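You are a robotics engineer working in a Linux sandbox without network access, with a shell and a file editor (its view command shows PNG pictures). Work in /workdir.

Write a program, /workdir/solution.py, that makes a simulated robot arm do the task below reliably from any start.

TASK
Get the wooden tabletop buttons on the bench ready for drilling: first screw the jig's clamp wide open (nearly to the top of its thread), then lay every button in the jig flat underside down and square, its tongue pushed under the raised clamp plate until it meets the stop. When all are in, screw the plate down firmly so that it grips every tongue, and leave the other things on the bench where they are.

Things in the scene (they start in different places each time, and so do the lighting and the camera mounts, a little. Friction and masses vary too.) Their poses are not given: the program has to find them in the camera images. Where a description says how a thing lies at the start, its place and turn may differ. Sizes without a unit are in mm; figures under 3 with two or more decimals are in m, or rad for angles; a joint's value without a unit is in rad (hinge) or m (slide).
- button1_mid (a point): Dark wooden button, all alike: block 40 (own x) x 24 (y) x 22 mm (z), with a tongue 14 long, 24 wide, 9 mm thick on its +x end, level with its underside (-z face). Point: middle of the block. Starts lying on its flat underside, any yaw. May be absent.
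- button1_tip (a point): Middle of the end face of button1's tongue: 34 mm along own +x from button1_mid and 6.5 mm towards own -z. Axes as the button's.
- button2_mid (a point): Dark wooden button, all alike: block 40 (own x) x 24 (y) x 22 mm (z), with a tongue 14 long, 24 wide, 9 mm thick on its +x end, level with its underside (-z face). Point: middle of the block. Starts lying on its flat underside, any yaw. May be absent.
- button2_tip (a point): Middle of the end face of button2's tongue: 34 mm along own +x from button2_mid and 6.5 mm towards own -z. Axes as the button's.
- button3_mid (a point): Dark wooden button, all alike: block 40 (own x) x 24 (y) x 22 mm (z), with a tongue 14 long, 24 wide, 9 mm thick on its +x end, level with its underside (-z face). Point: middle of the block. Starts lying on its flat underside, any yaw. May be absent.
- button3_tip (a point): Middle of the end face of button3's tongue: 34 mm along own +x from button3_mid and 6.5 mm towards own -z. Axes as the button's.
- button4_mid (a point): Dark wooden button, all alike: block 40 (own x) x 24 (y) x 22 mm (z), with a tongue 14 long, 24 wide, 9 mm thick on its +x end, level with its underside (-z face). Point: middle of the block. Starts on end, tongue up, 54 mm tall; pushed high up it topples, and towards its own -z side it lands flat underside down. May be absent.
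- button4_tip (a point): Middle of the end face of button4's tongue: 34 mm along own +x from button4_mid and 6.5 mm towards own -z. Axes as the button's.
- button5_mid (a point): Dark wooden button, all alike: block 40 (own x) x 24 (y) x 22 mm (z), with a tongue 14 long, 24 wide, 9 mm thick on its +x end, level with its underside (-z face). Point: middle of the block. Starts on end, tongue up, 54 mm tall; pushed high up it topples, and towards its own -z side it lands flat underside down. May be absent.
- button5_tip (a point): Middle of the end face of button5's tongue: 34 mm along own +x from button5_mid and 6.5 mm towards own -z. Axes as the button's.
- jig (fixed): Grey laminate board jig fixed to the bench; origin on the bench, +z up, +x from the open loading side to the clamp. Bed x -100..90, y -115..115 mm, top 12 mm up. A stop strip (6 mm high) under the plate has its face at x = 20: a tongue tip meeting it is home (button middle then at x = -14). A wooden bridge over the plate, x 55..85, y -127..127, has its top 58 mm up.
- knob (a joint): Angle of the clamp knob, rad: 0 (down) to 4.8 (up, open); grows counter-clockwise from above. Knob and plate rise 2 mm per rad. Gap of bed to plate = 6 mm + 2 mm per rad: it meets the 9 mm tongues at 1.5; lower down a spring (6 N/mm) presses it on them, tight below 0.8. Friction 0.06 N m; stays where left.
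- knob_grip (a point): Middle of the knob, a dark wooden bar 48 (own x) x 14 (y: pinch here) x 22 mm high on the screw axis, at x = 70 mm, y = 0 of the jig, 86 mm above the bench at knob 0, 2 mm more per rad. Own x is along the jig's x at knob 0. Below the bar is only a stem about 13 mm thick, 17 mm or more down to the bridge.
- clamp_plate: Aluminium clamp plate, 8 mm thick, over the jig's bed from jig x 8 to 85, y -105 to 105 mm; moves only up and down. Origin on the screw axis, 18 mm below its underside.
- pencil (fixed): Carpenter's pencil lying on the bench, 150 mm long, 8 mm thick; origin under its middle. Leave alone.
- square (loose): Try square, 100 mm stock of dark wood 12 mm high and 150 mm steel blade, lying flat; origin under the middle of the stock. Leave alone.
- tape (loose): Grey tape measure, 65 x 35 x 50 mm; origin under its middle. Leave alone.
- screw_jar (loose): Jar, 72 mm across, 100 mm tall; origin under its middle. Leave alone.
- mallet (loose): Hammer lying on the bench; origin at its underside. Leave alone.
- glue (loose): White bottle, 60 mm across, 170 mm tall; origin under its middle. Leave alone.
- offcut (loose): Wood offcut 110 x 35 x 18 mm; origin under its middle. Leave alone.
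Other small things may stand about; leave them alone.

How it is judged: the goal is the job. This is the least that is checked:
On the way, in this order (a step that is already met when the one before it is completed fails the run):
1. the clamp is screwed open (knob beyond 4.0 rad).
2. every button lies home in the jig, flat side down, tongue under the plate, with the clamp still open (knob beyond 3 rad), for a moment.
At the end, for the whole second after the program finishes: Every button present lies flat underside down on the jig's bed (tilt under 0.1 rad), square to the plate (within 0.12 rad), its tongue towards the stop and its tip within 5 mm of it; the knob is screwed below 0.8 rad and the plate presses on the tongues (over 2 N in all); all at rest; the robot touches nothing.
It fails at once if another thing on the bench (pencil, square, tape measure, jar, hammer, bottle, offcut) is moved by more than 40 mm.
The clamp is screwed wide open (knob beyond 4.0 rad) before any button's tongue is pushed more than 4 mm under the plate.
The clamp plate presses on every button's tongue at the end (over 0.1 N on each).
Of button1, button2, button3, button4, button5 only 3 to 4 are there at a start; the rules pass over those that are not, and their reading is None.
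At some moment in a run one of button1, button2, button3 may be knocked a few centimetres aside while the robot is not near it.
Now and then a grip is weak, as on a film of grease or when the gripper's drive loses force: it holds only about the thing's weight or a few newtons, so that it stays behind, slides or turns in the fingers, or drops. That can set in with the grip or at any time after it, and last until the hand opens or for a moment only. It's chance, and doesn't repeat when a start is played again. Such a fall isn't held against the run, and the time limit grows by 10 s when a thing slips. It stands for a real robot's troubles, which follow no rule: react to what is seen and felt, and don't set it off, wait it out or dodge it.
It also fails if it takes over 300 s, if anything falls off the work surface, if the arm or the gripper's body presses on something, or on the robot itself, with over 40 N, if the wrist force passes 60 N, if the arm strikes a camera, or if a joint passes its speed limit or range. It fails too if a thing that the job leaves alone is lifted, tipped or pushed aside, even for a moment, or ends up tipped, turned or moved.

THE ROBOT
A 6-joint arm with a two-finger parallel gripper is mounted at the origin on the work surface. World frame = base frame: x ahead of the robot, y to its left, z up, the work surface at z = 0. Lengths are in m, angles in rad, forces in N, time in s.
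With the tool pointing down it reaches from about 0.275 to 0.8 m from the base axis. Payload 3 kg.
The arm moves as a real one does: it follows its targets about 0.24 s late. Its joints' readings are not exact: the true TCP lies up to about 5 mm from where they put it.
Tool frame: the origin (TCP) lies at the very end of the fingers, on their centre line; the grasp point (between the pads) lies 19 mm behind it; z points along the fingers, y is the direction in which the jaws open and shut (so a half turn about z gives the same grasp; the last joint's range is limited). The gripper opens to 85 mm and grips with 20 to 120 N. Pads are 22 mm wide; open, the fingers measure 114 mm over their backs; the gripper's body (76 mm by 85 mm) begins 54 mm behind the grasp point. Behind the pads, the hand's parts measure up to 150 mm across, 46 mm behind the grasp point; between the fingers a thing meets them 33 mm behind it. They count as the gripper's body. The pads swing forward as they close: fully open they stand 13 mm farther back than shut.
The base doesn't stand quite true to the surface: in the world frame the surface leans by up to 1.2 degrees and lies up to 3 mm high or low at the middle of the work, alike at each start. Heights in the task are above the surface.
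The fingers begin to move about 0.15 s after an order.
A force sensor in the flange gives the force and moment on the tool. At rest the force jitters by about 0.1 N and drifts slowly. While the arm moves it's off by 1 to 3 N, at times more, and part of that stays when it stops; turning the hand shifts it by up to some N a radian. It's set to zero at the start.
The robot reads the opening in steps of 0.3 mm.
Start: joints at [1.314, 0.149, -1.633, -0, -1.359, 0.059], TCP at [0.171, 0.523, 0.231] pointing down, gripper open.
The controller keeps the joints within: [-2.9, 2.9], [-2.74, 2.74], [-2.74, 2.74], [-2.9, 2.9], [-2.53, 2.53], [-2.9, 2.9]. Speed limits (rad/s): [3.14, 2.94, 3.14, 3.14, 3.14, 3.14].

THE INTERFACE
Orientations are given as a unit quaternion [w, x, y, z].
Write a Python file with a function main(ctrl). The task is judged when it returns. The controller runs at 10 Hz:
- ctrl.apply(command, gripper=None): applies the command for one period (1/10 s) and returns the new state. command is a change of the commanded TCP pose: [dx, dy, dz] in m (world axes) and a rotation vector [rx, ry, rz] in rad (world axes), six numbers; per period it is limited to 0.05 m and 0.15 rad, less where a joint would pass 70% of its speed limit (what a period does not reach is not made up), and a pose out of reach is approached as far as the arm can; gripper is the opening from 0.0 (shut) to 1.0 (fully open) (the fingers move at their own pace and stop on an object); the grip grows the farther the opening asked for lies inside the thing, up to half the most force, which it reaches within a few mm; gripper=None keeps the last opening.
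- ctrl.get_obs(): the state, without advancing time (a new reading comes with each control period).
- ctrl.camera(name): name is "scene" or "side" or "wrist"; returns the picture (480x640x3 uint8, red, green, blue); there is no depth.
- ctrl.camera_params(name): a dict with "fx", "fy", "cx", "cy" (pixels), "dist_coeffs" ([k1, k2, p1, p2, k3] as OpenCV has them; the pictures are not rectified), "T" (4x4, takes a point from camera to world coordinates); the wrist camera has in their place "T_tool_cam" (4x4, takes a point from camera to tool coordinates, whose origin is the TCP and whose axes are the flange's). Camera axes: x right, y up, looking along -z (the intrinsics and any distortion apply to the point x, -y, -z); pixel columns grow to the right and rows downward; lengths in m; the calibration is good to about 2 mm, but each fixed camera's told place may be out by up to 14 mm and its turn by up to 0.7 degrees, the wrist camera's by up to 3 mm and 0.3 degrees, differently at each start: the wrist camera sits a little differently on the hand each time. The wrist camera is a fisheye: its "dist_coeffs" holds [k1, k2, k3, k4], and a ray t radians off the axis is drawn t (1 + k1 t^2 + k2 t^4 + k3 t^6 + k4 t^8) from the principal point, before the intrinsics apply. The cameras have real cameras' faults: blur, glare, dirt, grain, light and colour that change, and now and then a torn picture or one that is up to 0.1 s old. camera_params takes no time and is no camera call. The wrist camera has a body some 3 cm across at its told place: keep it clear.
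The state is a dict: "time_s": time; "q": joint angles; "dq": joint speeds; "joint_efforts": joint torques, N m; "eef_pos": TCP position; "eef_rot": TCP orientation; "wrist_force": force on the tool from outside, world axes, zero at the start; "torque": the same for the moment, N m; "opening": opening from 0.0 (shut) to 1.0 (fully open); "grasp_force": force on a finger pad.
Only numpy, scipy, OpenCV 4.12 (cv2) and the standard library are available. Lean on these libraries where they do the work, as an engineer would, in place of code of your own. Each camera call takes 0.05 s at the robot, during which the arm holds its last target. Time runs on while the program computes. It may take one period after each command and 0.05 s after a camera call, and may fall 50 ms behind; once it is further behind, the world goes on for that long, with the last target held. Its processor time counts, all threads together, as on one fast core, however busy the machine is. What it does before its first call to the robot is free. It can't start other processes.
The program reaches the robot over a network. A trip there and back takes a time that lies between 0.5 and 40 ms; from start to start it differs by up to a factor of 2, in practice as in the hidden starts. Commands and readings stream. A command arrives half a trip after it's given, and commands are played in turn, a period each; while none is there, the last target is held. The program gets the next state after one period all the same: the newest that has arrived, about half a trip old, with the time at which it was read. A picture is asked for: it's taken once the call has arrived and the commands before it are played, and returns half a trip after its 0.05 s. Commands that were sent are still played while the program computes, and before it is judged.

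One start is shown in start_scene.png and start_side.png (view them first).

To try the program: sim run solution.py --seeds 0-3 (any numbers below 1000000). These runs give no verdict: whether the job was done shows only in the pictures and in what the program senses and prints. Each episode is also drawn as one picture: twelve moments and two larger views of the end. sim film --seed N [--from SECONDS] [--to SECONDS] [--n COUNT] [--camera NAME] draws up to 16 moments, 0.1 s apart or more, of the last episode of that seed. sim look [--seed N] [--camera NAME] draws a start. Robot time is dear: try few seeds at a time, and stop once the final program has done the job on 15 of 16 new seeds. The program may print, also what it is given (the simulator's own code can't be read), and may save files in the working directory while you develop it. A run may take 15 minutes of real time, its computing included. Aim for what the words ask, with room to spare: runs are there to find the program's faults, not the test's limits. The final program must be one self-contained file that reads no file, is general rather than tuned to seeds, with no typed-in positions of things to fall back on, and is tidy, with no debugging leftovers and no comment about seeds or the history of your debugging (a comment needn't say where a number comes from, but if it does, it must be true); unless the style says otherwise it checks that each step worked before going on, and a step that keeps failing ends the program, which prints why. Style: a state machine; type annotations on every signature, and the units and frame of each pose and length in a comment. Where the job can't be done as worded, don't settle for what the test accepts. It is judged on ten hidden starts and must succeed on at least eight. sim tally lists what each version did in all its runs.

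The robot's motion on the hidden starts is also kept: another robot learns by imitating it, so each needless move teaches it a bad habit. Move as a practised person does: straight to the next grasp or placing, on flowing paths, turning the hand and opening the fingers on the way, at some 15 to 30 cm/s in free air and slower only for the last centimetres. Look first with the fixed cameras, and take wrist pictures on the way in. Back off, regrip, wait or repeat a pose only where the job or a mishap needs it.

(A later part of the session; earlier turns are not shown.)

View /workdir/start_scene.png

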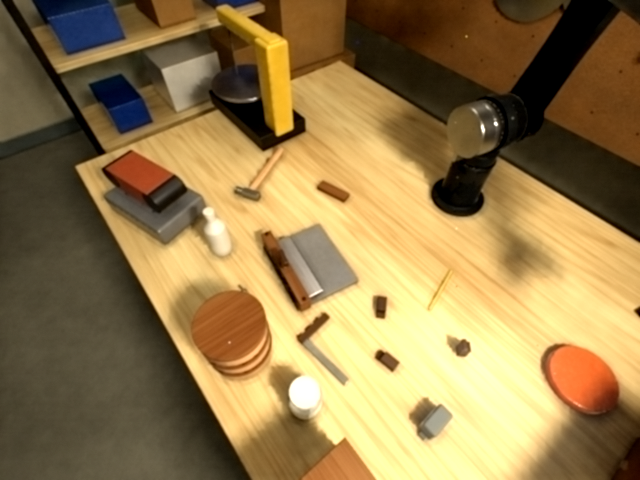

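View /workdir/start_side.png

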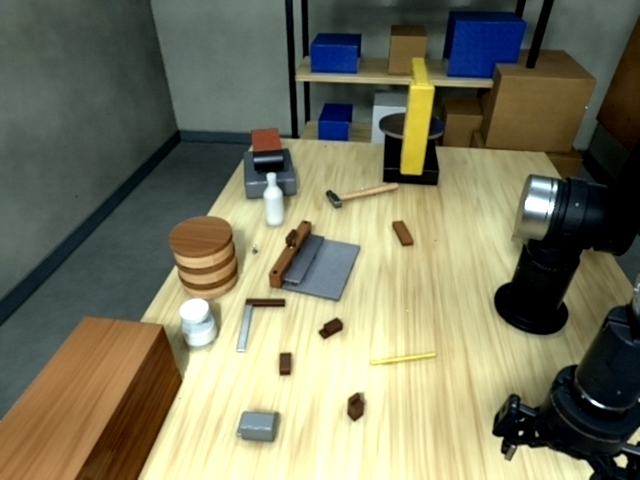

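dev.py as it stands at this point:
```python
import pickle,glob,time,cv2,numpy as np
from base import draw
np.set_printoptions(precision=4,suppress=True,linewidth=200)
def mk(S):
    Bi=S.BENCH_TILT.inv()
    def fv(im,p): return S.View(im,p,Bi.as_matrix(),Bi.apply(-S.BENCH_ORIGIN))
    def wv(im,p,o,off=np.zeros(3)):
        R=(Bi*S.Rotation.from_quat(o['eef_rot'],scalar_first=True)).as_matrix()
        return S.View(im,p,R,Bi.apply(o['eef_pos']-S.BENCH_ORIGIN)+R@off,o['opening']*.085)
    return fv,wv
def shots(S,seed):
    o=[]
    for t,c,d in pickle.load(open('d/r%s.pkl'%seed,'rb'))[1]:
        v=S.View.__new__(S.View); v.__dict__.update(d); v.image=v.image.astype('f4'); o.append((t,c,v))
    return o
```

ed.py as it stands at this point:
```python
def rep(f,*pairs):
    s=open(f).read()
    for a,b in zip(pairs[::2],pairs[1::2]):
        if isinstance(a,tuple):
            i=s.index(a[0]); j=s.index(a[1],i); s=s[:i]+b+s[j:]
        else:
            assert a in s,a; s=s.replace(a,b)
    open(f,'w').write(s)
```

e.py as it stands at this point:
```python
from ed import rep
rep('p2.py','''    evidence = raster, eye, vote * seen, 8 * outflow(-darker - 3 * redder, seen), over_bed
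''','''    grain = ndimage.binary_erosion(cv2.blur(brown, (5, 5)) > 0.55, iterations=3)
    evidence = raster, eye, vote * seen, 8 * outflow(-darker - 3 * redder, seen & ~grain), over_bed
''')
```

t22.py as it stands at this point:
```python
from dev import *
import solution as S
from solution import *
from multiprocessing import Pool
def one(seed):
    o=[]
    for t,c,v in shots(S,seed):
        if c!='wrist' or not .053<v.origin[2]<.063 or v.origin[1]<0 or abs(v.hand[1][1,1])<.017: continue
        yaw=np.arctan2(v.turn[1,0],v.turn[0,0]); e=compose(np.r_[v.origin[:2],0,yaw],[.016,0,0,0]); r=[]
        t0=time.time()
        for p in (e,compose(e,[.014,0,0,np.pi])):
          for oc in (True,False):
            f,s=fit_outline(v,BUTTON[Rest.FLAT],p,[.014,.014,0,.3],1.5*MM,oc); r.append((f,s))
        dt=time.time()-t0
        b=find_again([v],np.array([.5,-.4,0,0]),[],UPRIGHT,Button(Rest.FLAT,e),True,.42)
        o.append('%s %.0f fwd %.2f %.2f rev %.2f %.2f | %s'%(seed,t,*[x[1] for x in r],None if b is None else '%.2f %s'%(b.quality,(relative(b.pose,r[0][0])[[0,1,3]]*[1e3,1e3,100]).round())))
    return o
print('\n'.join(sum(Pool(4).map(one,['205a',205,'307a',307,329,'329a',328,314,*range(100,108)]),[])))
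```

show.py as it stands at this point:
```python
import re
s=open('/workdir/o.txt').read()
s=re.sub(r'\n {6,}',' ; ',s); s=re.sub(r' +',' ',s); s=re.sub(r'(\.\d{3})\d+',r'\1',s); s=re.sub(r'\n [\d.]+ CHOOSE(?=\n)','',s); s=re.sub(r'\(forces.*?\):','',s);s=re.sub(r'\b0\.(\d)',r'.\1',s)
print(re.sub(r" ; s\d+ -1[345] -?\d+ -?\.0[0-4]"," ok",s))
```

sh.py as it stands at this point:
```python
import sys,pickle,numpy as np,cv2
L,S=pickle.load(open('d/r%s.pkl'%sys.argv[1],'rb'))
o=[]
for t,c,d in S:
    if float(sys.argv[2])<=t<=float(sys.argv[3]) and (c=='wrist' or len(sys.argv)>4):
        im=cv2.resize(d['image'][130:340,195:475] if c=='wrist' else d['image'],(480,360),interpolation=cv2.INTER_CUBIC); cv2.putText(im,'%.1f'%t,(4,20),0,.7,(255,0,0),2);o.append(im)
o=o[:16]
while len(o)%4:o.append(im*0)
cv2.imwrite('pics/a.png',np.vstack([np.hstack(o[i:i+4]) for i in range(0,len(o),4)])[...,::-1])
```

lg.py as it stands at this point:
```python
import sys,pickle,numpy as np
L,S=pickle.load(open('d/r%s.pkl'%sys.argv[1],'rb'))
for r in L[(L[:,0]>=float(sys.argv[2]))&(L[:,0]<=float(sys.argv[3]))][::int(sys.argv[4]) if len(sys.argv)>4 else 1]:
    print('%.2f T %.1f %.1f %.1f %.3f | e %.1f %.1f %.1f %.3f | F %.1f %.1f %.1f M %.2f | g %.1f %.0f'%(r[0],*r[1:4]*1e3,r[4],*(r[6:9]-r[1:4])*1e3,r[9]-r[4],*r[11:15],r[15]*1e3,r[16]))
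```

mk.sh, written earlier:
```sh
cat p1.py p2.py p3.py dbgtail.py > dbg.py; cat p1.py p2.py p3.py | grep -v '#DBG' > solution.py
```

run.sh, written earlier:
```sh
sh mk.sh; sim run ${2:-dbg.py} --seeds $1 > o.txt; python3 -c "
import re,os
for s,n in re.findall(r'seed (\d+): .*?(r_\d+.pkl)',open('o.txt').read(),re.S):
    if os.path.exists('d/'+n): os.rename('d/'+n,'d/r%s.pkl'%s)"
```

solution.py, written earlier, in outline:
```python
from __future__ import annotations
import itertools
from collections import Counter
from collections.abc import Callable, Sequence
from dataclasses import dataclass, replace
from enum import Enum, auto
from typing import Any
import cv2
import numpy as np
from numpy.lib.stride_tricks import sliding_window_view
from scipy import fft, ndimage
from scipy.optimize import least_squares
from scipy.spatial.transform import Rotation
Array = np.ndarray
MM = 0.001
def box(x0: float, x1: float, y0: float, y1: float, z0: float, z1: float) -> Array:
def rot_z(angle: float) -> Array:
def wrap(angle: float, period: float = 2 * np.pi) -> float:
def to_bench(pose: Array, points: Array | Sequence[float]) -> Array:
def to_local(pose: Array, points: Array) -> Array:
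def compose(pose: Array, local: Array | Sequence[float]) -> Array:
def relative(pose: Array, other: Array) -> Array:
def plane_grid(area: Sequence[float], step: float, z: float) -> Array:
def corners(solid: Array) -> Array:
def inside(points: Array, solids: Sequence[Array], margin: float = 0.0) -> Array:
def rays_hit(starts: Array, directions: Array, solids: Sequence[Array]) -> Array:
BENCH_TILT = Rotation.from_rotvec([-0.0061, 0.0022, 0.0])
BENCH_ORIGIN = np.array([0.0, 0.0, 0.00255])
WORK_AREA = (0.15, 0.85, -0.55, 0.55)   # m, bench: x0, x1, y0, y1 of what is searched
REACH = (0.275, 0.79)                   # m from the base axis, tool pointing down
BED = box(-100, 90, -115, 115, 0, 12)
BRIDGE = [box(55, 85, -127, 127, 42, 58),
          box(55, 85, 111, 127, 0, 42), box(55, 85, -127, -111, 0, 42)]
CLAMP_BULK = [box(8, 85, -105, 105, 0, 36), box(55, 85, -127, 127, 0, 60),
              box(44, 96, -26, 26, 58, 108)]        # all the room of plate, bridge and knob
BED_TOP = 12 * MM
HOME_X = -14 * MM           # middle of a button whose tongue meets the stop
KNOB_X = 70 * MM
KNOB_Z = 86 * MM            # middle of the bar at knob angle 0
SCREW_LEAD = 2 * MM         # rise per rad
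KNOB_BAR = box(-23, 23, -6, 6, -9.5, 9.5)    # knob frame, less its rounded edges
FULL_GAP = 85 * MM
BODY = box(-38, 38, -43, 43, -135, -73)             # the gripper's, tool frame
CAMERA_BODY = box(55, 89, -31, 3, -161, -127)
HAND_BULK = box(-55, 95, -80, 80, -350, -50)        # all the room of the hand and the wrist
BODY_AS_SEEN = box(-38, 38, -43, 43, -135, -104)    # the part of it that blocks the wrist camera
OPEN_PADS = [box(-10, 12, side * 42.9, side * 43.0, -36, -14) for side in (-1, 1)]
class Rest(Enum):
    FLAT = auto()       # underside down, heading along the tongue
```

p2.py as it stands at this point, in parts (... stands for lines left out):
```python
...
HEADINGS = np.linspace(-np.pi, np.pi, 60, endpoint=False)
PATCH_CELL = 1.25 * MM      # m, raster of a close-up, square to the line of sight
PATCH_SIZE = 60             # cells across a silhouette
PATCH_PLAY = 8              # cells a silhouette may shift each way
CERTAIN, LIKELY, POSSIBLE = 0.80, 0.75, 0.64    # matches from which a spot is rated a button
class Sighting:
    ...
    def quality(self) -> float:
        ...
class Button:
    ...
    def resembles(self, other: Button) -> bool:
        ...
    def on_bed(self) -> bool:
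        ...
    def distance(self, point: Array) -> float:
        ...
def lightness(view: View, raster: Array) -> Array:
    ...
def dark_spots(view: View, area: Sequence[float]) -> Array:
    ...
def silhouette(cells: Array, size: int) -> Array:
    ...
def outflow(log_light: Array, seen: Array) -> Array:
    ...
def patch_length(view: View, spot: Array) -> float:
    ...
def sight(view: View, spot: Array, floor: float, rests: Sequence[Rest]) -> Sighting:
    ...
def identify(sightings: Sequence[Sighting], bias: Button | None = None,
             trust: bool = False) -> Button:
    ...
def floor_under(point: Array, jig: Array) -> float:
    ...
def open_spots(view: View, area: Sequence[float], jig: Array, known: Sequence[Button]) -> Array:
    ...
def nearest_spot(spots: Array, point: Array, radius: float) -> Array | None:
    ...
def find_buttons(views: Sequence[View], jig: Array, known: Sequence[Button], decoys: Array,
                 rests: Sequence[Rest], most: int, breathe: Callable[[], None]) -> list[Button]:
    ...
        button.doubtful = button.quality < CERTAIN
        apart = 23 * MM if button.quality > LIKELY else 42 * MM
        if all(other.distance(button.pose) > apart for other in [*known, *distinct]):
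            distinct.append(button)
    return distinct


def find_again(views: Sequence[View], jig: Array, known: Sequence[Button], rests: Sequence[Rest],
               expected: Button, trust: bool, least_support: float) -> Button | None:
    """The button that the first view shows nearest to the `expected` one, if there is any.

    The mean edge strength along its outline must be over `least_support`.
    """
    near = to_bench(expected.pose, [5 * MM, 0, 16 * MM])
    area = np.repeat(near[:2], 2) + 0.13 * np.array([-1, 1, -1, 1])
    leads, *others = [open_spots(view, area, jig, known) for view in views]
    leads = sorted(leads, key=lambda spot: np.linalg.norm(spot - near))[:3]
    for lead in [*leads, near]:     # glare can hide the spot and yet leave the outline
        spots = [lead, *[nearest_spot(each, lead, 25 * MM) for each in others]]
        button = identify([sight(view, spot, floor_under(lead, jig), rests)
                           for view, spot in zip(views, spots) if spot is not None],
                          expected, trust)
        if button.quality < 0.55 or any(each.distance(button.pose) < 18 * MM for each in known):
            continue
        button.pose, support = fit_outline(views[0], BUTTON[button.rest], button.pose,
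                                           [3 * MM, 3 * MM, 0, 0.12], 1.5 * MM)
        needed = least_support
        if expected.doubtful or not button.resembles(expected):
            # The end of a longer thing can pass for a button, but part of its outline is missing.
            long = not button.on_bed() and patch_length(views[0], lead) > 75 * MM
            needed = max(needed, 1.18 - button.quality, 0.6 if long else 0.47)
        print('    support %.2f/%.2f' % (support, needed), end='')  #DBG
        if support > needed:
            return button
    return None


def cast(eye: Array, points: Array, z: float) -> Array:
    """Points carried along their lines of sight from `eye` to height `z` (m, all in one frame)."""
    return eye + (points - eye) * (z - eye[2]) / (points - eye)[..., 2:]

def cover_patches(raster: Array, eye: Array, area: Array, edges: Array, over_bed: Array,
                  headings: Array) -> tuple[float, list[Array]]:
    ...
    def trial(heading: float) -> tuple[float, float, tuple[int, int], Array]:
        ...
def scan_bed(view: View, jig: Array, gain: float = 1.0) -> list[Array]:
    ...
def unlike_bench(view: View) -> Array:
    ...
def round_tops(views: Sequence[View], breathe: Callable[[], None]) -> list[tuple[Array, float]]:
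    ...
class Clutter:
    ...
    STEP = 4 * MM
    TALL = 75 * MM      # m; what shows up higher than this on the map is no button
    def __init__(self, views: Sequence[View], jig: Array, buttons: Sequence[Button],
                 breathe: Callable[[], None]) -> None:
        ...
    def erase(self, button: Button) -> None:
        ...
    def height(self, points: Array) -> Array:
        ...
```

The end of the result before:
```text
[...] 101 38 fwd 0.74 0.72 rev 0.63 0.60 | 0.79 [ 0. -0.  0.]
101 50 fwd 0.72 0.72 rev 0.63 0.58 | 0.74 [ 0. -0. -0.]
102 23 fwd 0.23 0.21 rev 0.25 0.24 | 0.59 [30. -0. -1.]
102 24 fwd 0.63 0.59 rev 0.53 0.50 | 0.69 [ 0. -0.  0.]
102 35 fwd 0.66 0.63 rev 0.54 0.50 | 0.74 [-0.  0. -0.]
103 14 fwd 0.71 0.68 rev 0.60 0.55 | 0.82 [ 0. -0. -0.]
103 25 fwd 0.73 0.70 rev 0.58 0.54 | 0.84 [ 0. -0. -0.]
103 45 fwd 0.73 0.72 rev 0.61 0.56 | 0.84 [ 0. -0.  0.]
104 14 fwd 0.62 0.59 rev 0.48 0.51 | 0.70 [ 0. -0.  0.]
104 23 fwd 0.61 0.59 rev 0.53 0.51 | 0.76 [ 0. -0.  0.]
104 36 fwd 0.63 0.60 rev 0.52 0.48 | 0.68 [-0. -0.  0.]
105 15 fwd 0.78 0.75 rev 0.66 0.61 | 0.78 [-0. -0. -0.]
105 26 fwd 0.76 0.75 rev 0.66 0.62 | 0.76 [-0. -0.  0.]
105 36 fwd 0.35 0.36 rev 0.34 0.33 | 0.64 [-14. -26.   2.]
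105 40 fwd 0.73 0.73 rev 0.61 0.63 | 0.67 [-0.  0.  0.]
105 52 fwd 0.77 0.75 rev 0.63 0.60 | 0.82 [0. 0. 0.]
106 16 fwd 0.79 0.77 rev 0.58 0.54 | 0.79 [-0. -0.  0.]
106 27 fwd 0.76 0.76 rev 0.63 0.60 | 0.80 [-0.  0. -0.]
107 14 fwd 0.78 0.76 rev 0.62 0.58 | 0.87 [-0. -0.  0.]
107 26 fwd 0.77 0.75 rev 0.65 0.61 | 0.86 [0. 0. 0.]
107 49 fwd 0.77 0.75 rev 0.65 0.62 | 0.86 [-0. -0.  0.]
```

```bash
cd /workdir && cat > t23.py <<'E'
from dev import *
import solution as S
from solution import *
e=np.array([.543,.205,0,-2.73])
for t,c,v in shots(S,307):
    if c=='wrist' and 36<t<40:
        for p in (e,*[compose(e,[x,0,0,np.pi]) for x in (.008,.014)]):
            print(t,*fit_outline(v,BUTTON[Rest.FLAT],p,[.004,.004,0,.1],1.5*MM))
    if t<1 or 36<t<40:
        sp=nearest_spot(dark_spots(v,WORK_AREA),e,.035)
        if sp is not None:
            m=sight(v,sp,0,UPRIGHT).match[Rest.FLAT]; print(c,m[abs(wrap(HEADINGS-e[3]))<.4].max(),m[abs(wrap(HEADINGS-e[3]))>2.7].max())
E
python3 t23.py
```

```text
scene 0.8678811 0.8570022
side 0.69258255 0.6915976
38.1333 [ 0.5434  0.2055 -0.     -2.7131] 0.35161396861076355
38.1333 [0.531  0.1997 0.     0.4305] 0.4560549259185791
38.1333 [0.531  0.1997 0.     0.4311] 0.4558243155479431
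wrist 0.3996665 0.4675858
39.4833 [ 0.5432  0.2054 -0.     -2.732 ] 0.46772119402885437
39.4833 [0.5309 0.1998 0.     0.425 ] 0.5752419233322144
39.4833 [0.5309 0.1998 0.     0.4254] 0.5738511681556702
wrist 0.5971284 0.6703038
```

```bash
cd /workdir && cat > e.py <<'E'
from ed import rep
rep('p2.py','''        button.pose, support = fit_outline(views[0], BUTTON[button.rest], button.pose,
                                           [3 * MM, 3 * MM, 0, 0.12], 1.5 * MM)
''','''        support = refine(views[0], button, 3 * MM, 0.12)
''',
'''        if support > needed:
            return button
    return None
''','''        if support > needed:
            return button
    # A glossy top may be no darker than the bench, so last of all go by the edges alone.
    button = Button(expected.rest, expected.pose)
    refine(views[0], button, 14 * MM, 0.3)
    support = refine(views[0], button, 7 * MM, 0.1)
    print('    direct %.2f' % support, end='')  #DBG
    return button if support > max(least_support, 0.6 if expected.doubtful else 0.5) else None
''',
'''def find_again''','''def refine(view: View, button: Button, shift: float, turn: float) -> float:
    """Move a button onto its outline, within `shift` (m) and `turn` (rad) or end for end.

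    Returns the mean edge strength along the outline.
    """
    def fit(pose: Array) -> tuple[Array, float]:
        return fit_outline(view, BUTTON[button.rest], pose, [shift, shift, 0, turn], 1.5 * MM)

    button.pose, support = fit(button.pose)
    if button.rest is Rest.FLAT and shift < 10 * MM:
        pose, reversed_support = fit(compose(button.pose, [12 * MM, 0, 0, np.pi]))
        if reversed_support > support + 0.05:
            button.pose, support = pose, reversed_support
    return support


def find_again''',
'''    refine(views[0], button, 14 * MM, 0.3)
''','',
'''    button = Button(expected.rest, expected.pose)
''','''    pose, _ = fit_outline(views[0], BUTTON[expected.rest], expected.pose,
                          [14 * MM, 14 * MM, 0, 0.3], 1.5 * MM)
    button = Button(expected.rest, pose)
''',' and shift < 10 * MM:',':')
E
python3 e.py; sh mk.sh; OMP_NUM_THREADS=1 python3 t22.py | grep -v '\[ *-*0\. *-*0\. *-*0\.\]'; sh run.sh 329,302,323,325; python3 show.py
```

```text
205a 32 fwd 0.53 0.53 rev 0.36 0.36 | 0.67 [ 1. -0.  0.]
205a 51 fwd 0.17 0.16 rev 0.15 0.14 | None
205 26 fwd 0.24 0.24 rev 0.28 0.26 | None
205 39 fwd 0.47 0.44 rev 0.36 0.36 | 0.68 [ 6.  0. -1.]
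307a 39 fwd 0.33 0.32 rev 0.46 0.28 | None
307 38 fwd 0.32 0.30 rev 0.46 0.28 | None
329 7 fwd 0.56 0.52 rev 0.50 0.45 | 0.63 [ 45.  69. -70.]
329a 37 fwd 0.56 0.53 rev 0.52 0.49 | 0.71 [4. 0. 0.]
328 26 fwd 0.68 0.76 rev 0.73 0.72 | 0.72 [-5. -0.  0.]
328 36 fwd 0.48 0.50 rev 0.46 0.51 | 0.73 [-15.  11. 185.]
328 47 fwd 0.60 0.60 rev 0.52 0.54 | 0.66 [ -8.   8. 154.]
314 52 fwd 0.32 0.32 rev 0.31 0.32 | 0.75 [ 23.  91. -18.]
101 35 fwd 0.34 0.29 rev 0.25 0.28 | 0.64 [ 19.  10. -56.]
102 23 fwd 0.23 0.21 rev 0.25 0.24 | 0.59 [30. -0. -1.]
105 36 fwd 0.35 0.36 rev 0.34 0.33 | 0.64 [-14. -26.   2.]
seed 329: ran (87.88 s, 3.33 s of it while the program computed)
 peaks  {'wrist_N': 31.52, 'joint_speed': .5}
 printed:
 r_879033.pkl
 .0 SURVEY ; | [ .599 -.164 -0. .208 ] | 1.432 | [ .001 -.001 .000] | END 407 264 -.42 q0.88 | FLAT 479 305 -1.15 q0.88 | FLAT 643 263 2.30 q0.87 | END 469 72 -.42 q0.86 | FLAT 567 -401 -1.26 q0.77 ; jig [ .595 -.182 .000 .208 ] .54 ; knob 1.57 1.44 .39
 4.4 OPEN_CLAMP ; grip 13.7 12 ; knob 4.55 4.57 .57
 10.5 INSPECT ; support .47/.42 END 465 54 -.42 q0.86 -> END 465 57 -.49 q0.57 ; cost .0
 13.2 TOPPLE
 14.4 INSPECT ; direct .51 FLAT 492 42 -.49 q0.57 -> FLAT 492 42 -.49 q0.00 ; cost .0
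 15.2 LOAD ; grip 23.4 22 ; short -.3
 21.2 CHECK ok
 21.2 INSPECT ; support .67/.50 FLAT 640 248 2.30 q0.87 -> FLAT 641 251 2.34 q0.79 ; cost .0
 24.6 LOAD ; grip 23.4 22 ok ; short -1.1
 32.0 CHECK ok ok
 32.1 INSPECT ; support .50/.42 END 405 251 -.42 q0.88 -> END 404 251 -.46 q0.60 ; cost .0
 35.0 TOPPLE
 36.2 INSPECT ; support .63/.42 FLAT 431 237 -.46 q0.60 -> FLAT 431 237 -.46 q0.71 ; cost .0
 37.0 LOAD ; grip 23.4 22 ; s0 -38 -61 .16 ; s0 -41 -4 .45 ; s0 -36 -66 .16 ; s0 -17 -85 .21 ; short -.2
 45.7 CHECK ; s0 -38 -64 .14 ok ; s0 -16 -83 .11
 45.8 INSPECT ; s0 -36 -66 .14 ; s0 -16 -85 .18 ok ; FLAT 572 -253 .35 q0.00 -> FLAT 574 -254 .35 q0.00 ; cost 1.0
 47.1 RESEAT ; grip 23.9 14
 51.6 INSPECT ; s0 -17 -88 .18 ; s0 -39 -31 -.02 ok ; FLAT 566 -215 .21 q0.00 -> FLAT 564 -221 .19 q0.00 ; cost .0
 52.3 NUDGE ; short -.3
 57.0 CHECK ; s0 -17 -88 .17 ok ok
 57.0 INSPECT ; s0 -17 -88 .18 ; s0 -18 -89 .17 ok ok ; FLAT 597 -272 .38 q0.00 -> FLAT 597 -272 .39 q0.00 ; cost 1.0
 58.2 RESEAT ; grip 23.6 8
 62.1 INSPECT ; s0 -36 -79 -.06 ; s0 -37 -80 -.06 ok ok ; FLAT 590 -263 .21 q0.00 -> FLAT 577 -267 .15 q0.00 ; cost .0
 63.0 NUDGE ; short -.3
 67.8 CHECK ok ok ok
 67.8 INSPECT ; direct .53 FLAT 475 292 -1.15 q0.88 -> FLAT 474 293 -1.17 q0.00 ; cost .0
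 71.1 LOAD ; grip 23.4 22 ok ok ok ; short .3
 78.0 CHECK ok ok ok ok
 78.1 CHOOSE ; 
 78.6 CLOSE_CLAMP ; grip 13.7 12 ; knob .37 .39 .59 ok ok ok ok
 Done: all buttons lie home and the clamp is tight.
seed 302: ran (65.56 s, 1.82 s of it while the program computed)
 peaks  {'wrist_N': 20.7, 'joint_speed': .53}
 printed:
 r_867791.pkl
 .0 SURVEY ; | [ .479 -.211 -0. .023] | .854 | [.003 .000 .000] | FLAT 461 217 .73 q0.88 | FLAT 580 313 1.99 q0.84 | END 510 151 1.57 q0.79 | END 509 81 2.62 q0.75 | END 564 443 1.15 q0.59 ; jig [ .478 -.220 0. .016] .66 ; knob 1.57 .89 .71
 4.5 OPEN_CLAMP ; grip 13.7 10 ; knob 4.55 4.57 .72
 11.0 INSPECT ; support .75/.50 FLAT 460 208 .73 q0.88 -> FLAT 462 211 .74 q0.78 ; cost .0
 13.8 LOAD ; grip 23.4 22 ; short -2.1
 20.9 CHECK ok
 21.0 INSPECT ; support .71/.50 FLAT 581 306 1.99 q0.84 -> FLAT 583 308 2.04 q0.78 ; cost .0
 24.8 LOAD ; grip 23.4 22 ok ; short -.4
 32.5 CHECK ok ok
 32.6 INSPECT ; support .58/.47 END 514 146 1.57 q0.79 -> END 512 144 1.44 q0.73 ; cost .0
 34.9 TOPPLE
 36.2 INSPECT ; support .72/.42 FLAT 516 175 1.44 q0.73 -> FLAT 517 173 1.40 q0.79 ; cost .0
 37.0 LOAD ; grip 23.4 22 ok ok ; short -.5
 44.0 CHECK ok ok ok
 44.1 INSPECT ; support .64/.47 surprise END 500 65 -1.48 q0.76 ; support .64/.47 END 511 74 2.62 q0.75 -> END 500 65 -1.48 q0.76 ; cost .0
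 46.9 TOPPLE
 48.6 INSPECT ; support .68/.42 FLAT 503 35 -1.48 q0.76 -> FLAT 503 34 -1.49 q0.74 ; cost .0
 49.5 LOAD ; grip 23.4 22 ok ok ok ; short .7
 55.7 CHECK ok ok ok ok
 55.8 CHOOSE ; 
 56.3 CLOSE_CLAMP ; grip 13.7 12 ; knob .37 .35 .71 ok ok ok ok
 Done: all buttons lie home and the clamp is tight.
seed 323: stopped at 63.20 s: the force at the wrist passed 60 N (63.2 s, 4.72 s of it while the program computed)
 peaks  {'wrist_N': 68.36, 'joint_speed': .55}
 printed:
 r_885814.pkl
 .0 SURVEY ; | [ .494 -.177 -0. .110] | .698 | [-.000 -.000 -.001 ] | FLAT 561 150 1.05 q0.81 | END 674 240 .42 q0.79 | FLAT 472 191 -2.30 q0.78 | FLAT 645 24 .00 q0.53 | FLAT 245 -233 -.94 q0.52 ; jig [ .488 -.174 .000 .096] .68 ; knob 1.57 .7 .7
 4.5 OPEN_CLAMP ; grip 13.7 11 ; knob 4.55 4.49 .62
 10.9 INSPECT ; support .67/.50 FLAT 555 153 1.05 q0.81 -> FLAT 561 152 .97 q0.71 ; cost .0
 13.3 LOAD ; grip 23.4 22 ; short -2.8
 20.2 CHECK ok
 20.3 INSPECT ; support .68/.50 FLAT 473 193 -2.30 q0.78 -> FLAT 473 196 -2.35 q0.72 ; cost .0
 23.3 LOAD ; grip 23.4 22 ok ; short .0
 30.8 CHECK ok ok
 30.8 INSPECT ; support .68/.47 END 674 244 .42 q0.79 -> END 674 241 .43 q0.75 ; cost 10.012
 34.0 STAGE ; grip 23.4 26 ; s0 -42 -91 .07 ok ; s0 -90 -90 -.45 ok ok
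 42.9 INSPECT ; support .70/.42 END 417 -260 .10 q0.75 -> END 415 -260 .09 q0.74 ; cost .0
 43.8 TOPPLE
 44.9 INSPECT ; s0 -51 -78 -.04 ; s0 -11 -77 .02 ok ; FLAT 446 -257 .09 q0.74 -> FLAT 446 -257 .05 q0.00 ; cost .0
 45.6 LOAD ; grip 23.6 28 ; s0 -45 -90 .04 ok ; s0 -79 -91 -.01 ; s0 -16 -78 -.01 ok ; short 25.6
 LOAD: the hand met something
 52.7 RECOVER
 54.1 SEARCH ; | FLAT 452 -261 .10 q0.55 | FLAT 639 26 .10 q0.53 | FLAT 358 -105 -1.47 q0.41 | END 775 -173 -1.57 q0.26 ; s0 -47 -77 .08 ok ; s0 -6 -77 -.01
 55.4 INSPECT ; s0 -28 -78 -.02 ok ; s0 -28 -78 -.02 ok ; direct .45 surprise None ; direct .45 s0 -41 -79 -.04 ok ; s0 -42 -81 -.09 ok ; s0 -7 -73 -1.56 ; s0 -96 88 -1.74 ; FLAT 490 -252 .09 q0.00 -> FLAT 489 -248 -1.46 q0.00 ; cost 17.802
 58.0 STAGE ; grip 38.8 16
 STAGE: the grip slipped
 61.0 RECOVER
 61.3 INSPECT ; s0 -45 -80 -.03 ok ; s0 -5 -78 -.01 ; FLAT 489 -248 -1.46 q0.00 -> FLAT 491 -253 .09 q0.00 ; cost 50.0
 62.2 NUDGE
 NUDGE: something is in the way
 63.1 RECOVER
seed 325: ran (77.38 s, 2.65 s of it while the program computed)
 peaks  {'wrist_N': 31.62, 'joint_speed': .46}
 printed:
 r_902169.pkl
 .0 SURVEY ; | [ .483 -.238 -0. .038] | .774 | [-.000 -.001 .000] | END 611 65 .10 q0.84 | END 499 215 1.88 q0.82 | FLAT 354 357 2.20 q0.79 | FLAT 496 87 -1.05 q0.78 | FLAT 563 456 -2.83 q0.69 ; jig [ .477 -.250 .000 .053] .68 ; knob 1.57 .81 .71
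 4.6 OPEN_CLAMP ; grip 13.7 11 ; knob 4.55 4.57 .71
 11.0 INSPECT ; support .69/.42 END 492 203 1.88 q0.82 -> END 498 200 1.93 q0.73 ; cost .0
 13.7 TOPPLE
 14.8 INSPECT ; support .74/.42 FLAT 487 229 1.93 q0.73 -> FLAT 487 228 1.93 q0.76 ; cost .0
 15.5 LOAD ; grip 23.4 22 ; short -.1
 22.3 CHECK ok
 22.4 INSPECT ; support .67/.42 END 610 49 .10 q0.84 -> END 611 54 .04 q0.80 ; cost 10.063
 25.3 STAGE ; grip 23.4 26 ok
 31.6 INSPECT ; support .72/.42 END 399 -281 .05 q0.80 -> END 398 -281 .09 q0.76 ; cost .0
 32.5 TOPPLE
 33.6 INSPECT ok ; s0 -50 -26 .00 ; FLAT 429 -278 .09 q0.76 -> FLAT 429 -279 .06 q0.00 ; cost .0
 34.4 NUDGE ; short -.5
 39.0 CHECK ok ok
 39.0 INSPECT ; support .65/.50 FLAT 496 77 -1.05 q0.78 -> FLAT 496 78 -1.02 q0.71 ; cost .0
 41.3 LOAD ; grip 23.4 22 ok ok ; short .1
 49.1 CHECK ok ok ok
 49.2 INSPECT ; support .68/.50 surprise FLAT 342 379 2.24 q0.72 ; support .68/.60 FLAT 354 348 2.20 q0.79 -> FLAT 342 379 2.24 q0.58 ; cost .0
 52.5 INSPECT ; support .57/.42 FLAT 342 379 2.24 q0.58 -> FLAT 335 385 2.24 q0.68 ; cost .0
 54.6 LOAD ; grip 23.4 22 ok ok ok ; short -2.9
 62.3 CHECK ok ok ok ; s0 -20 77 .00 ok ok ok ; s0 -20 77 .00
 A loaded button is not seen to lie home.
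 62.8 INSPECT ok ; s0 -14 -27 -.05 ok ; s0 -20 77 .00 ; FLAT 453 -175 .06 q0.00 -> FLAT 453 -175 .05 q0.00 ; cost .0
 63.7 NUDGE ; short -.7
 67.6 CHECK ok ok ok ok
 67.7 CHOOSE ; 
 68.1 CLOSE_CLAMP ; grip 13.7 12 ; knob .37 .35 .72 ok ok ok ok
 Done: all buttons lie home and the clamp is tight.
seed 302 drawn, picture: /workdir/pics/film_107_302.png
seed 323 drawn, picture: /workdir/pics/film_107_323.png
seed 325 drawn, picture: /workdir/pics/film_107_325.png
seed 329 drawn, picture: /workdir/pics/film_107_329.png
4 run
```

```bash
cd /workdir && cp d/r323.pkl d/r323a.pkl; python3 sh.py 323 30 63; cp pics/a.png pics/b.png; python3 sh.py 325 52 60; python3 lg.py 323 62.2 64 1
```

View /workdir/pics/b.png

View /workdir/pics/a.png

```text
62.44 T 469.3 -251.1 70.0 0.107 | e 3.2 1.4 0.8 0.004 | F 0.6 -0.6 -0.3 M 0.02 | g 56.1 0
62.54 T 462.2 -253.4 70.0 0.103 | e 9.3 3.3 0.3 0.006 | F 0.9 -0.1 -0.1 M 0.01 | g 51.3 0
62.64 T 455.1 -255.7 70.0 0.099 | e 13.3 4.6 0.2 0.006 | F 1.5 -1.0 -0.2 M 0.02 | g 36.5 0
62.74 T 451.5 -256.9 67.2 0.097 | e 11.7 4.4 3.0 0.005 | F 0.7 -0.7 -1.2 M 0.02 | g 21.6 0
62.84 T 451.5 -256.9 59.0 0.097 | e 6.4 2.5 10.9 0.002 | F 1.1 -1.0 -0.0 M 0.04 | g 7.1 0
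62.94 T 451.5 -256.9 48.0 0.097 | e 3.2 1.0 19.2 0.000 | F 0.9 -0.5 -0.9 M 0.03 | g 6.1 0
63.04 T 451.5 -256.9 39.8 0.097 | e 2.9 -0.2 23.9 -0.001 | F 1.4 0.4 0.4 M 0.03 | g 6.1 0
63.14 T 451.5 -256.9 36.4 0.097 | e 2.6 -0.5 19.6 -0.001 | F -0.0 -0.5 13.7 M 0.01 | g 6.1 8
```

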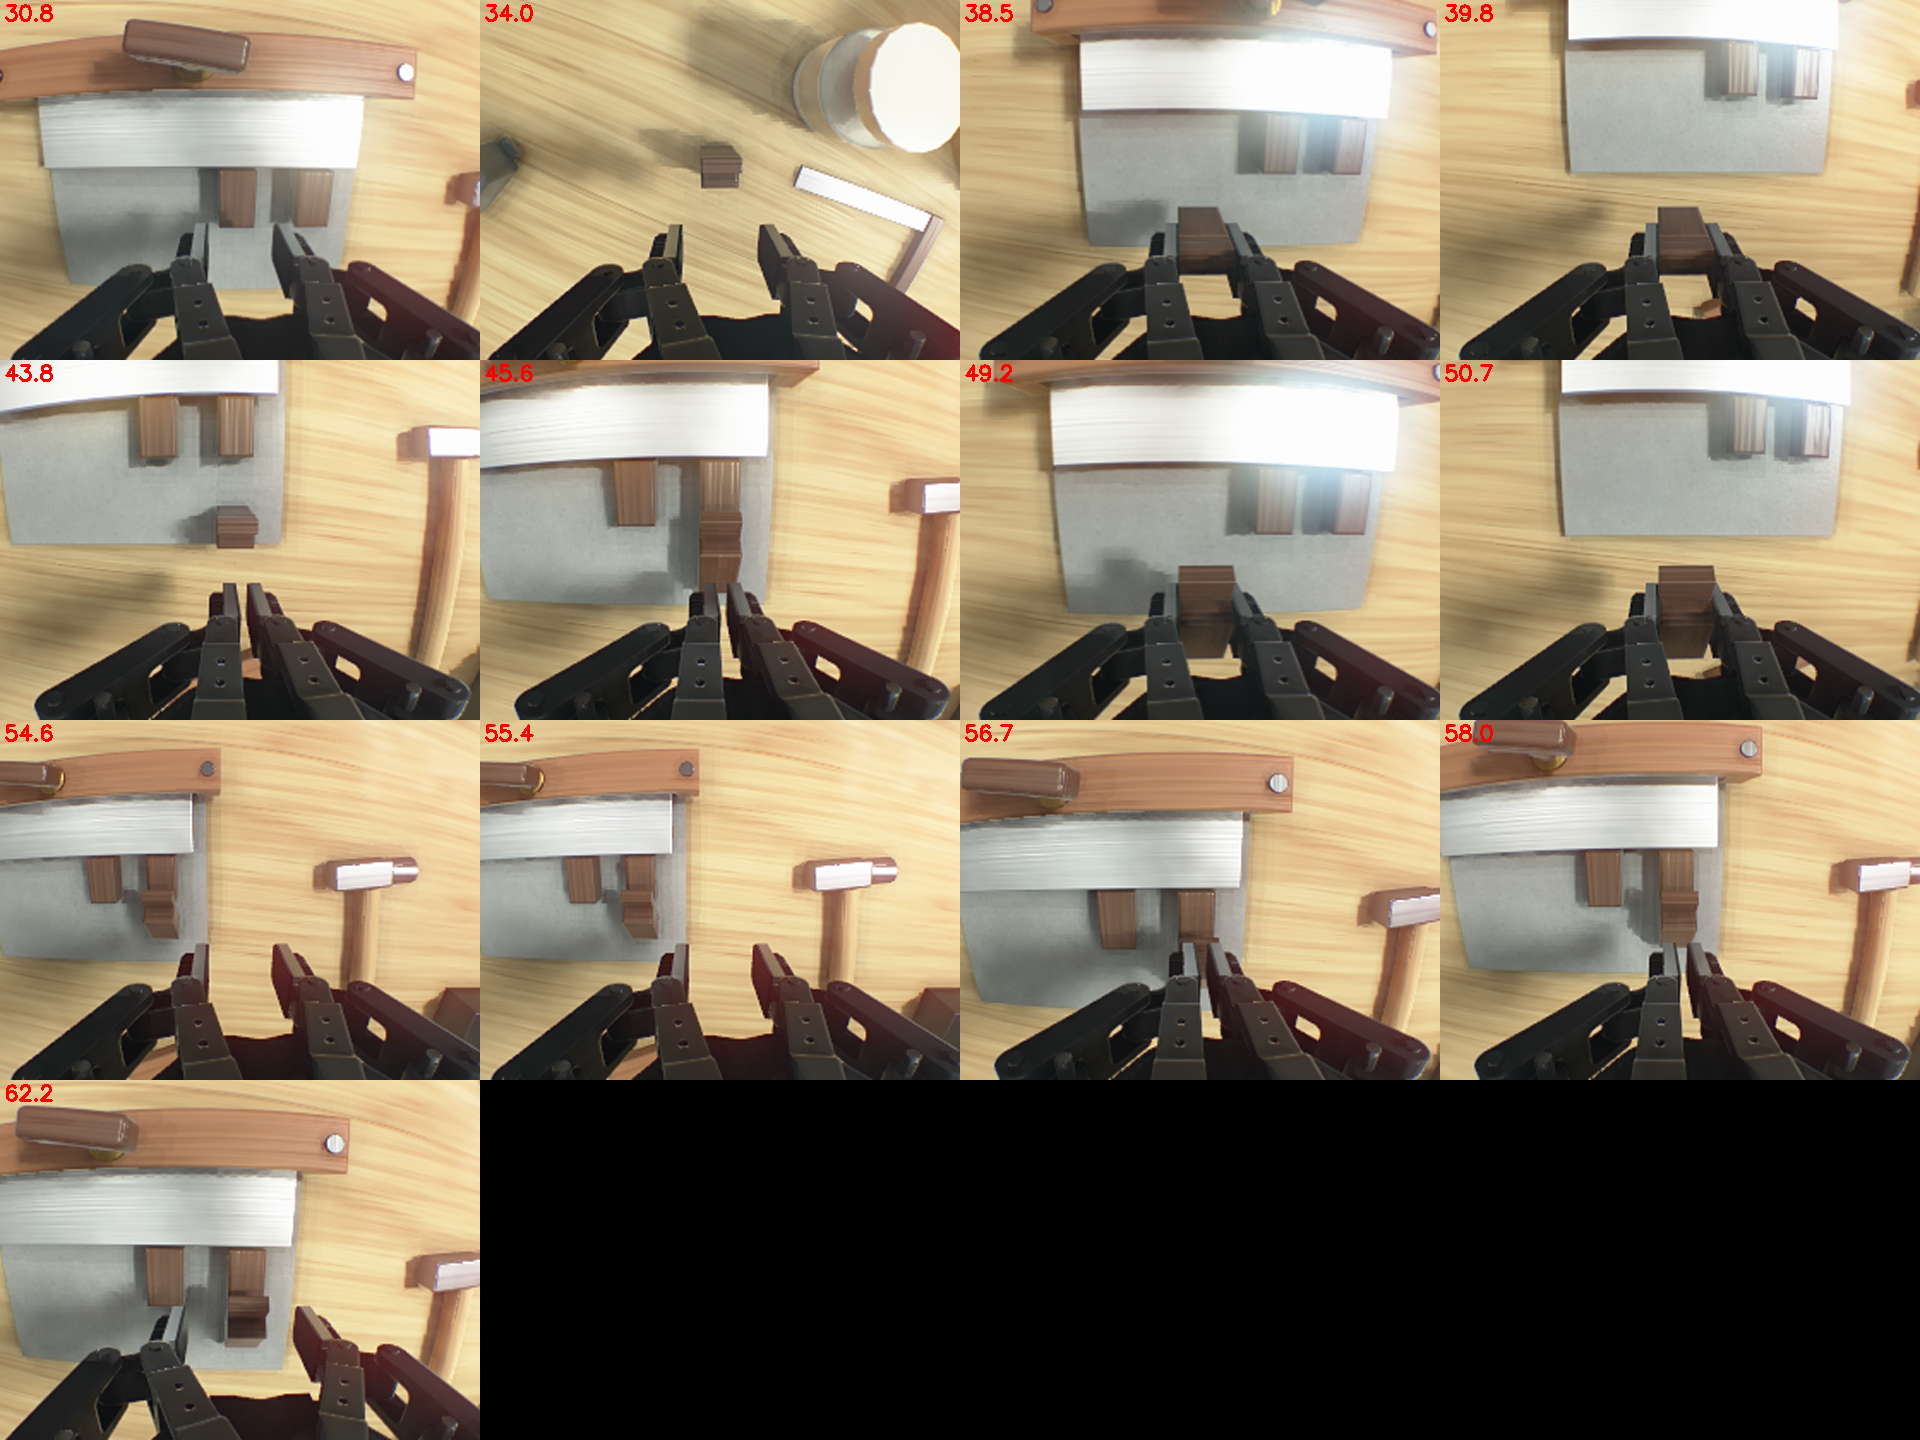

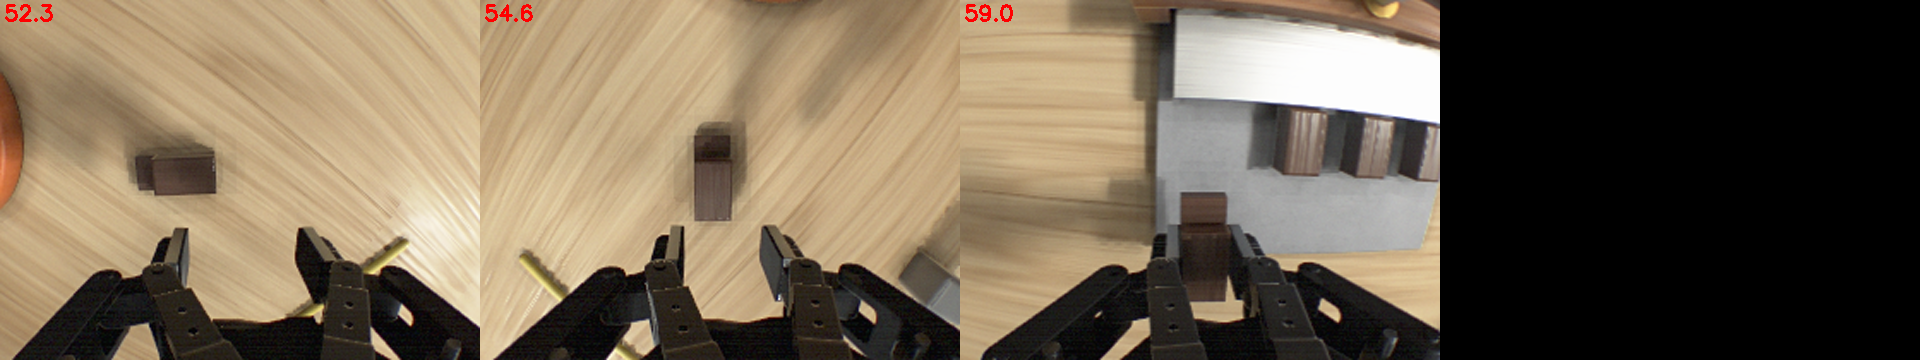

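```bash
cd /workdir && cat > t24.py <<'E'
from dev import *
import solution as S
from solution import *
from multiprocessing import Pool
J={'323a':[.488,-.174,0,.096],'329a':[.595,-.182,0,.208],307:[.576,-.217,0,.176],100:[.589,-.261,0,-.206],104:[.565,-.258,0,.202],102:[.452,-.227,0,-.082],103:[.463,-.296,0,.15],107:[.469,-.267,0,.101],328:[.493,-.238,0,.069],325:[.477,-.25,0,.053],11:[.404,-.216,0,-.213],6:[.46,-.186,0,-.06],'9a':[.578,-.191,0,.117],5:[.579,-.271,0,-.101],10:[.479,-.262,0,-.158]}
def one(seed):
    j=np.array(J[seed]);o=[];R=[]
    lanes=[-.062,0,.062] if seed in(100,102,107,6,'9a',10) else LANES
    for t,c,v in shots(S,seed):
        if c!='wrist' or t>80 or t<12 or np.linalg.norm(v.origin[:2]-j[:2])>.17: continue
        jig,s=fit_jig(v,j,4.5,[.008,.008,.012,.02])
        if abs(abs(v.hand[1][1,1])-.0117)<.0005 and len(v.hand)<10: v.hand.append(box(-26,39,-17,17,-22,10))
        f=lambda p:fit_outline(v,BUTTON[Rest.FLAT][:1],compose(jig,p),[1.5*MM,1.5*MM,0,.04],2*MM)[1]
        P=scan_bed(v,jig); s=''
        for y in lanes:
            H=[p for p in P if abs(p[0]+.014)<.003 and abs(p[3])<.08 and abs(p[1]-y)<.004]
            P=[p for p in P if not any(p is h for h in H)]; q=f([HOME_X,y,BED_TOP,0])
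            if H: R.append(q)
            s+=' %s%.0f'%('#' if H else '',100*q)
        o.append('%.0f:'%t+s+''.join(' (%.0f %.0f %.1f)%.0f'%(p[0]*1e3,p[1]*1e3,p[3],100*f(p)) for p in P))
    return '%s '%seed+' | '.join(o)
print('\n'.join(Pool(4).map(one,J)))
E
OMP_NUM_THREADS=1 python3 t24.py
```

```text
323a 20: #65 19 20 30 | 28: 37 31 25 25 | 31: #43 #61 19 19 | 39: 40 36 23 23 | 40: 35 34 16 21 | 44: 65 #63 22 24 (-86 -74 1.7)45 (-18 -73 0.5)45 | 46: 64 #62 27 39 (-51 -78 -0.0)59 (-11 -77 0.0)63 | 49: 36 36 24 25 | 51: 37 38 15 22 | 55: 63 #75 23 34 (-35 -77 -0.1)47 | 55: 63 #76 23 34 (-47 -77 0.1)56 (-6 -77 -0.0)40 | 57: 72 #57 20 32 (-28 -78 -0.0)53 | 58: 63 #70 24 32 (-41 -79 -0.0)61 | 62: 66 #63 21 30 (-45 -80 -0.0)55 (-5 -78 -0.0)46
329a 21: #43 15 16 25 | 29: #46 29 20 22 | 32: #45 #39 15 16 | 41: 32 28 29 21 | 42: 34 25 14 17 (-36 -65 0.2)52 (-16 -84 0.2)43 | 45: 46 28 #52 17 (-37 -65 0.1)53 (-16 -83 0.1)49 | 47: 37 23 38 21 (-17 -84 0.2)39 (-37 -63 0.2)47 | 51: 52 28 #51 27 (-16 -84 0.2)55 (-17 -59 0.2)55 | 51: 49 29 #50 24 (-16 -84 0.2)57 (-17 -59 0.2)62 | 52: 54 29 #50 25 (-16 -84 0.2)56 (-17 -59 0.2)54 | 52: 54 29 #50 25 (-17 -84 0.2)56 (-17 -59 0.2)62 | 54: 39 32 #55 26 (-16 -84 0.2)63 (-17 -59 0.2)64 | 55: 43 31 #47 24 (-16 -84 0.2)62 (-16 -59 0.2)54 | 56: 37 20 41 26 (-16 -84 0.2)52 (-16 -59 0.2)46 | 59: 34 15 36 23 (-17 -85 0.1)44 (-16 -60 0.1)50
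307 23: #37 15 19 31 | 32: #60 30 23 22 | 35: #50 35 15 19 | 44: #61 #49 27 27 | 54: #63 #55 32 24 | 58: #47 #42 33 16 | 66: #64 #52 #54 27 | 70: #49 #46 #50 31 | 78: #68 #73 #73 #75
100 22: 38 18 18 | 23: #41 20 19 | 32: 37 34 25 | 33: #54 16 20 | 36: 28 #39 18 | 37: 27 #41 19 | 38: 27 #43 18 | 38: 28 #43 18 | 40: #69 #68 25 | 41: #66 #68 25 | 49: #54 40 36 | 50: #63 #58 16 | 54: #47 29 #40 | 54: #48 28 #41 | 54: #48 28 #42 | 55: #48 29 #42 | 57: #68 #65 #71 | 58: #68 #68 #72 | 66: #67 #66 #57
104 21: #63 13 14 30 | 27: #50 30 29 29 | 30: #42 #60 14 13 | 41: #66 #44 33 28 | 44: #53 #37 #57 14 | 44: #55 #40 #61 15 | 59: #72 #65 41 31 | 62: #65 #66 #54 15 (-79 81 0.6)27 | 64: #74 #67 #44 40 (-49 79 0.0)65 | 68: #71 #66 41 #61 | 76: #70 #65 #43 #64
102 19: #51 23 22 | 28: #39 34 27 | 31: #29 #37 19 | 39: #36 #36 30 | 42: #44 #48 #56 | 50: #63 #61 #65
103 21: #59 18 19 34 | 30: 33 35 24 26 (-16 -97 0.3)63 | 33: 31 #59 18 20 (-16 -97 0.3)58 | 34: 31 #64 24 38 (-17 -97 0.3)64 | 38: 58 #59 21 38 (-22 -78 -0.0)63 | 42: #69 #61 27 40 | 50: #68 #61 37 25 | 53: #53 #50 #56 20 | 61: #66 #69 #63 29 | 64: #58 #64 #55 15 | 66: #65 #67 #60 51 (-51 79 -0.0)58 | 71: #65 #67 #65 #70 | 79: #64 #69 #64 #67
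107 20: #63 22 22 | 31: 40 42 28 (-16 -75 0.3)72 | 34: 43 #62 21 (-16 -75 0.3)59 | 35: 39 #76 25 (-16 -75 0.3)74 | 40: 70 #69 21 (-22 -63 0.0)75 | 43: #77 #79 27 | 53: #72 #79 42 | 56: #59 #64 #68 | 65: #76 #81 #81
328 22: #64 52 53 49 | 31: #70 51 55 57 | 34: #58 #64 51 50 | 42: #75 #72 52 54 | 45: #57 #65 #68 55 | 52: #76 #76 #74 55 | 55: #59 #60 #60 #64 | 56: #69 #62 #61 #69 | 64: #72 #73 #68 #74
325 22: #70 22 22 35 | 30: #64 26 25 25 | 32: #64 22 24 26 (-89 -11 -1.7)30 | 34: #65 48 28 29 (-50 -26 0.0)71 | 39: #64 #69 25 24 | 46: #69 #61 35 28 | 49: #60 #55 #67 20 | 59: #66 #67 #64 31 | 62: #59 #57 #55 73 (-20 77 0.0)72 | 63: #65 #61 #57 68 (-20 77 0.0)70 | 64: #72 #70 #68 65 (-20 77 0.0)72 | 68: #71 #70 #64 #70 | 76: #68 #73 #72 #76
11 20: #57 24 23 37 | 29: #56 43 32 31 | 32: #50 #56 23 24 | 44: #67 #57 40 31 | 47: #58 #53 #55 23 | 55: #69 #66 #56 30 | 58: #67 #65 #56 25 | 60: #70 #60 #55 46 (-50 79 0.0)63 | 64: #71 #65 #56 #66 | 72: #67 #66 #54 #64
6 20: #55 37 38 | 28: 48 59 43 (-25 -24 -0.6)52 | 32: 41 43 #61 (-17 -27 -0.4)62 | 33: 40 44 #68 (-17 -27 -0.4)63 | 38: 39 62 #58 (-22 -4 0.0)63 | 42: 43 #60 #55 | 51: 53 #57 #62 | 54: #59 #50 #56 | 62: #58 #61 #67
9a 22: #48 17 19 | 31: #58 31 24 | 34: #53 #60 20 | 41: 0 #69 29 | 45: #61 #62 28 (-65 60 0.0)60 | 50: #67 #66 #65 | 58: #65 #56 #54 | 58: #66 #57 #53 | 65: 0 #57 #51 | 65: 73 #62 #53 | 66: 74 #61 #54 | 73: #66 #56 #54 | 73: #66 #55 #54 | 80: 0 #58 #50
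5 23: #63 19 20 36 | 31: #68 27 24 27 | 34: #63 #65 21 22 | 42: #75 #65 25 24 | 45: #65 #64 #68 22 | 53: 0 82 72 27 | 58: #76 #68 #68 29 (-64 79 0.2)73 | 63: #66 #65 #63 #66 | 71: #70 #76 #71 #78
10 22: #60 18 19 | 29: #60 35 24 | 32: #56 #63 18 | 42: #61 #68 25 | 46: #64 #60 27 (-64 62 -0.0)68 | 51: #72 #69 #71 | 59: #69 #70 #72
```

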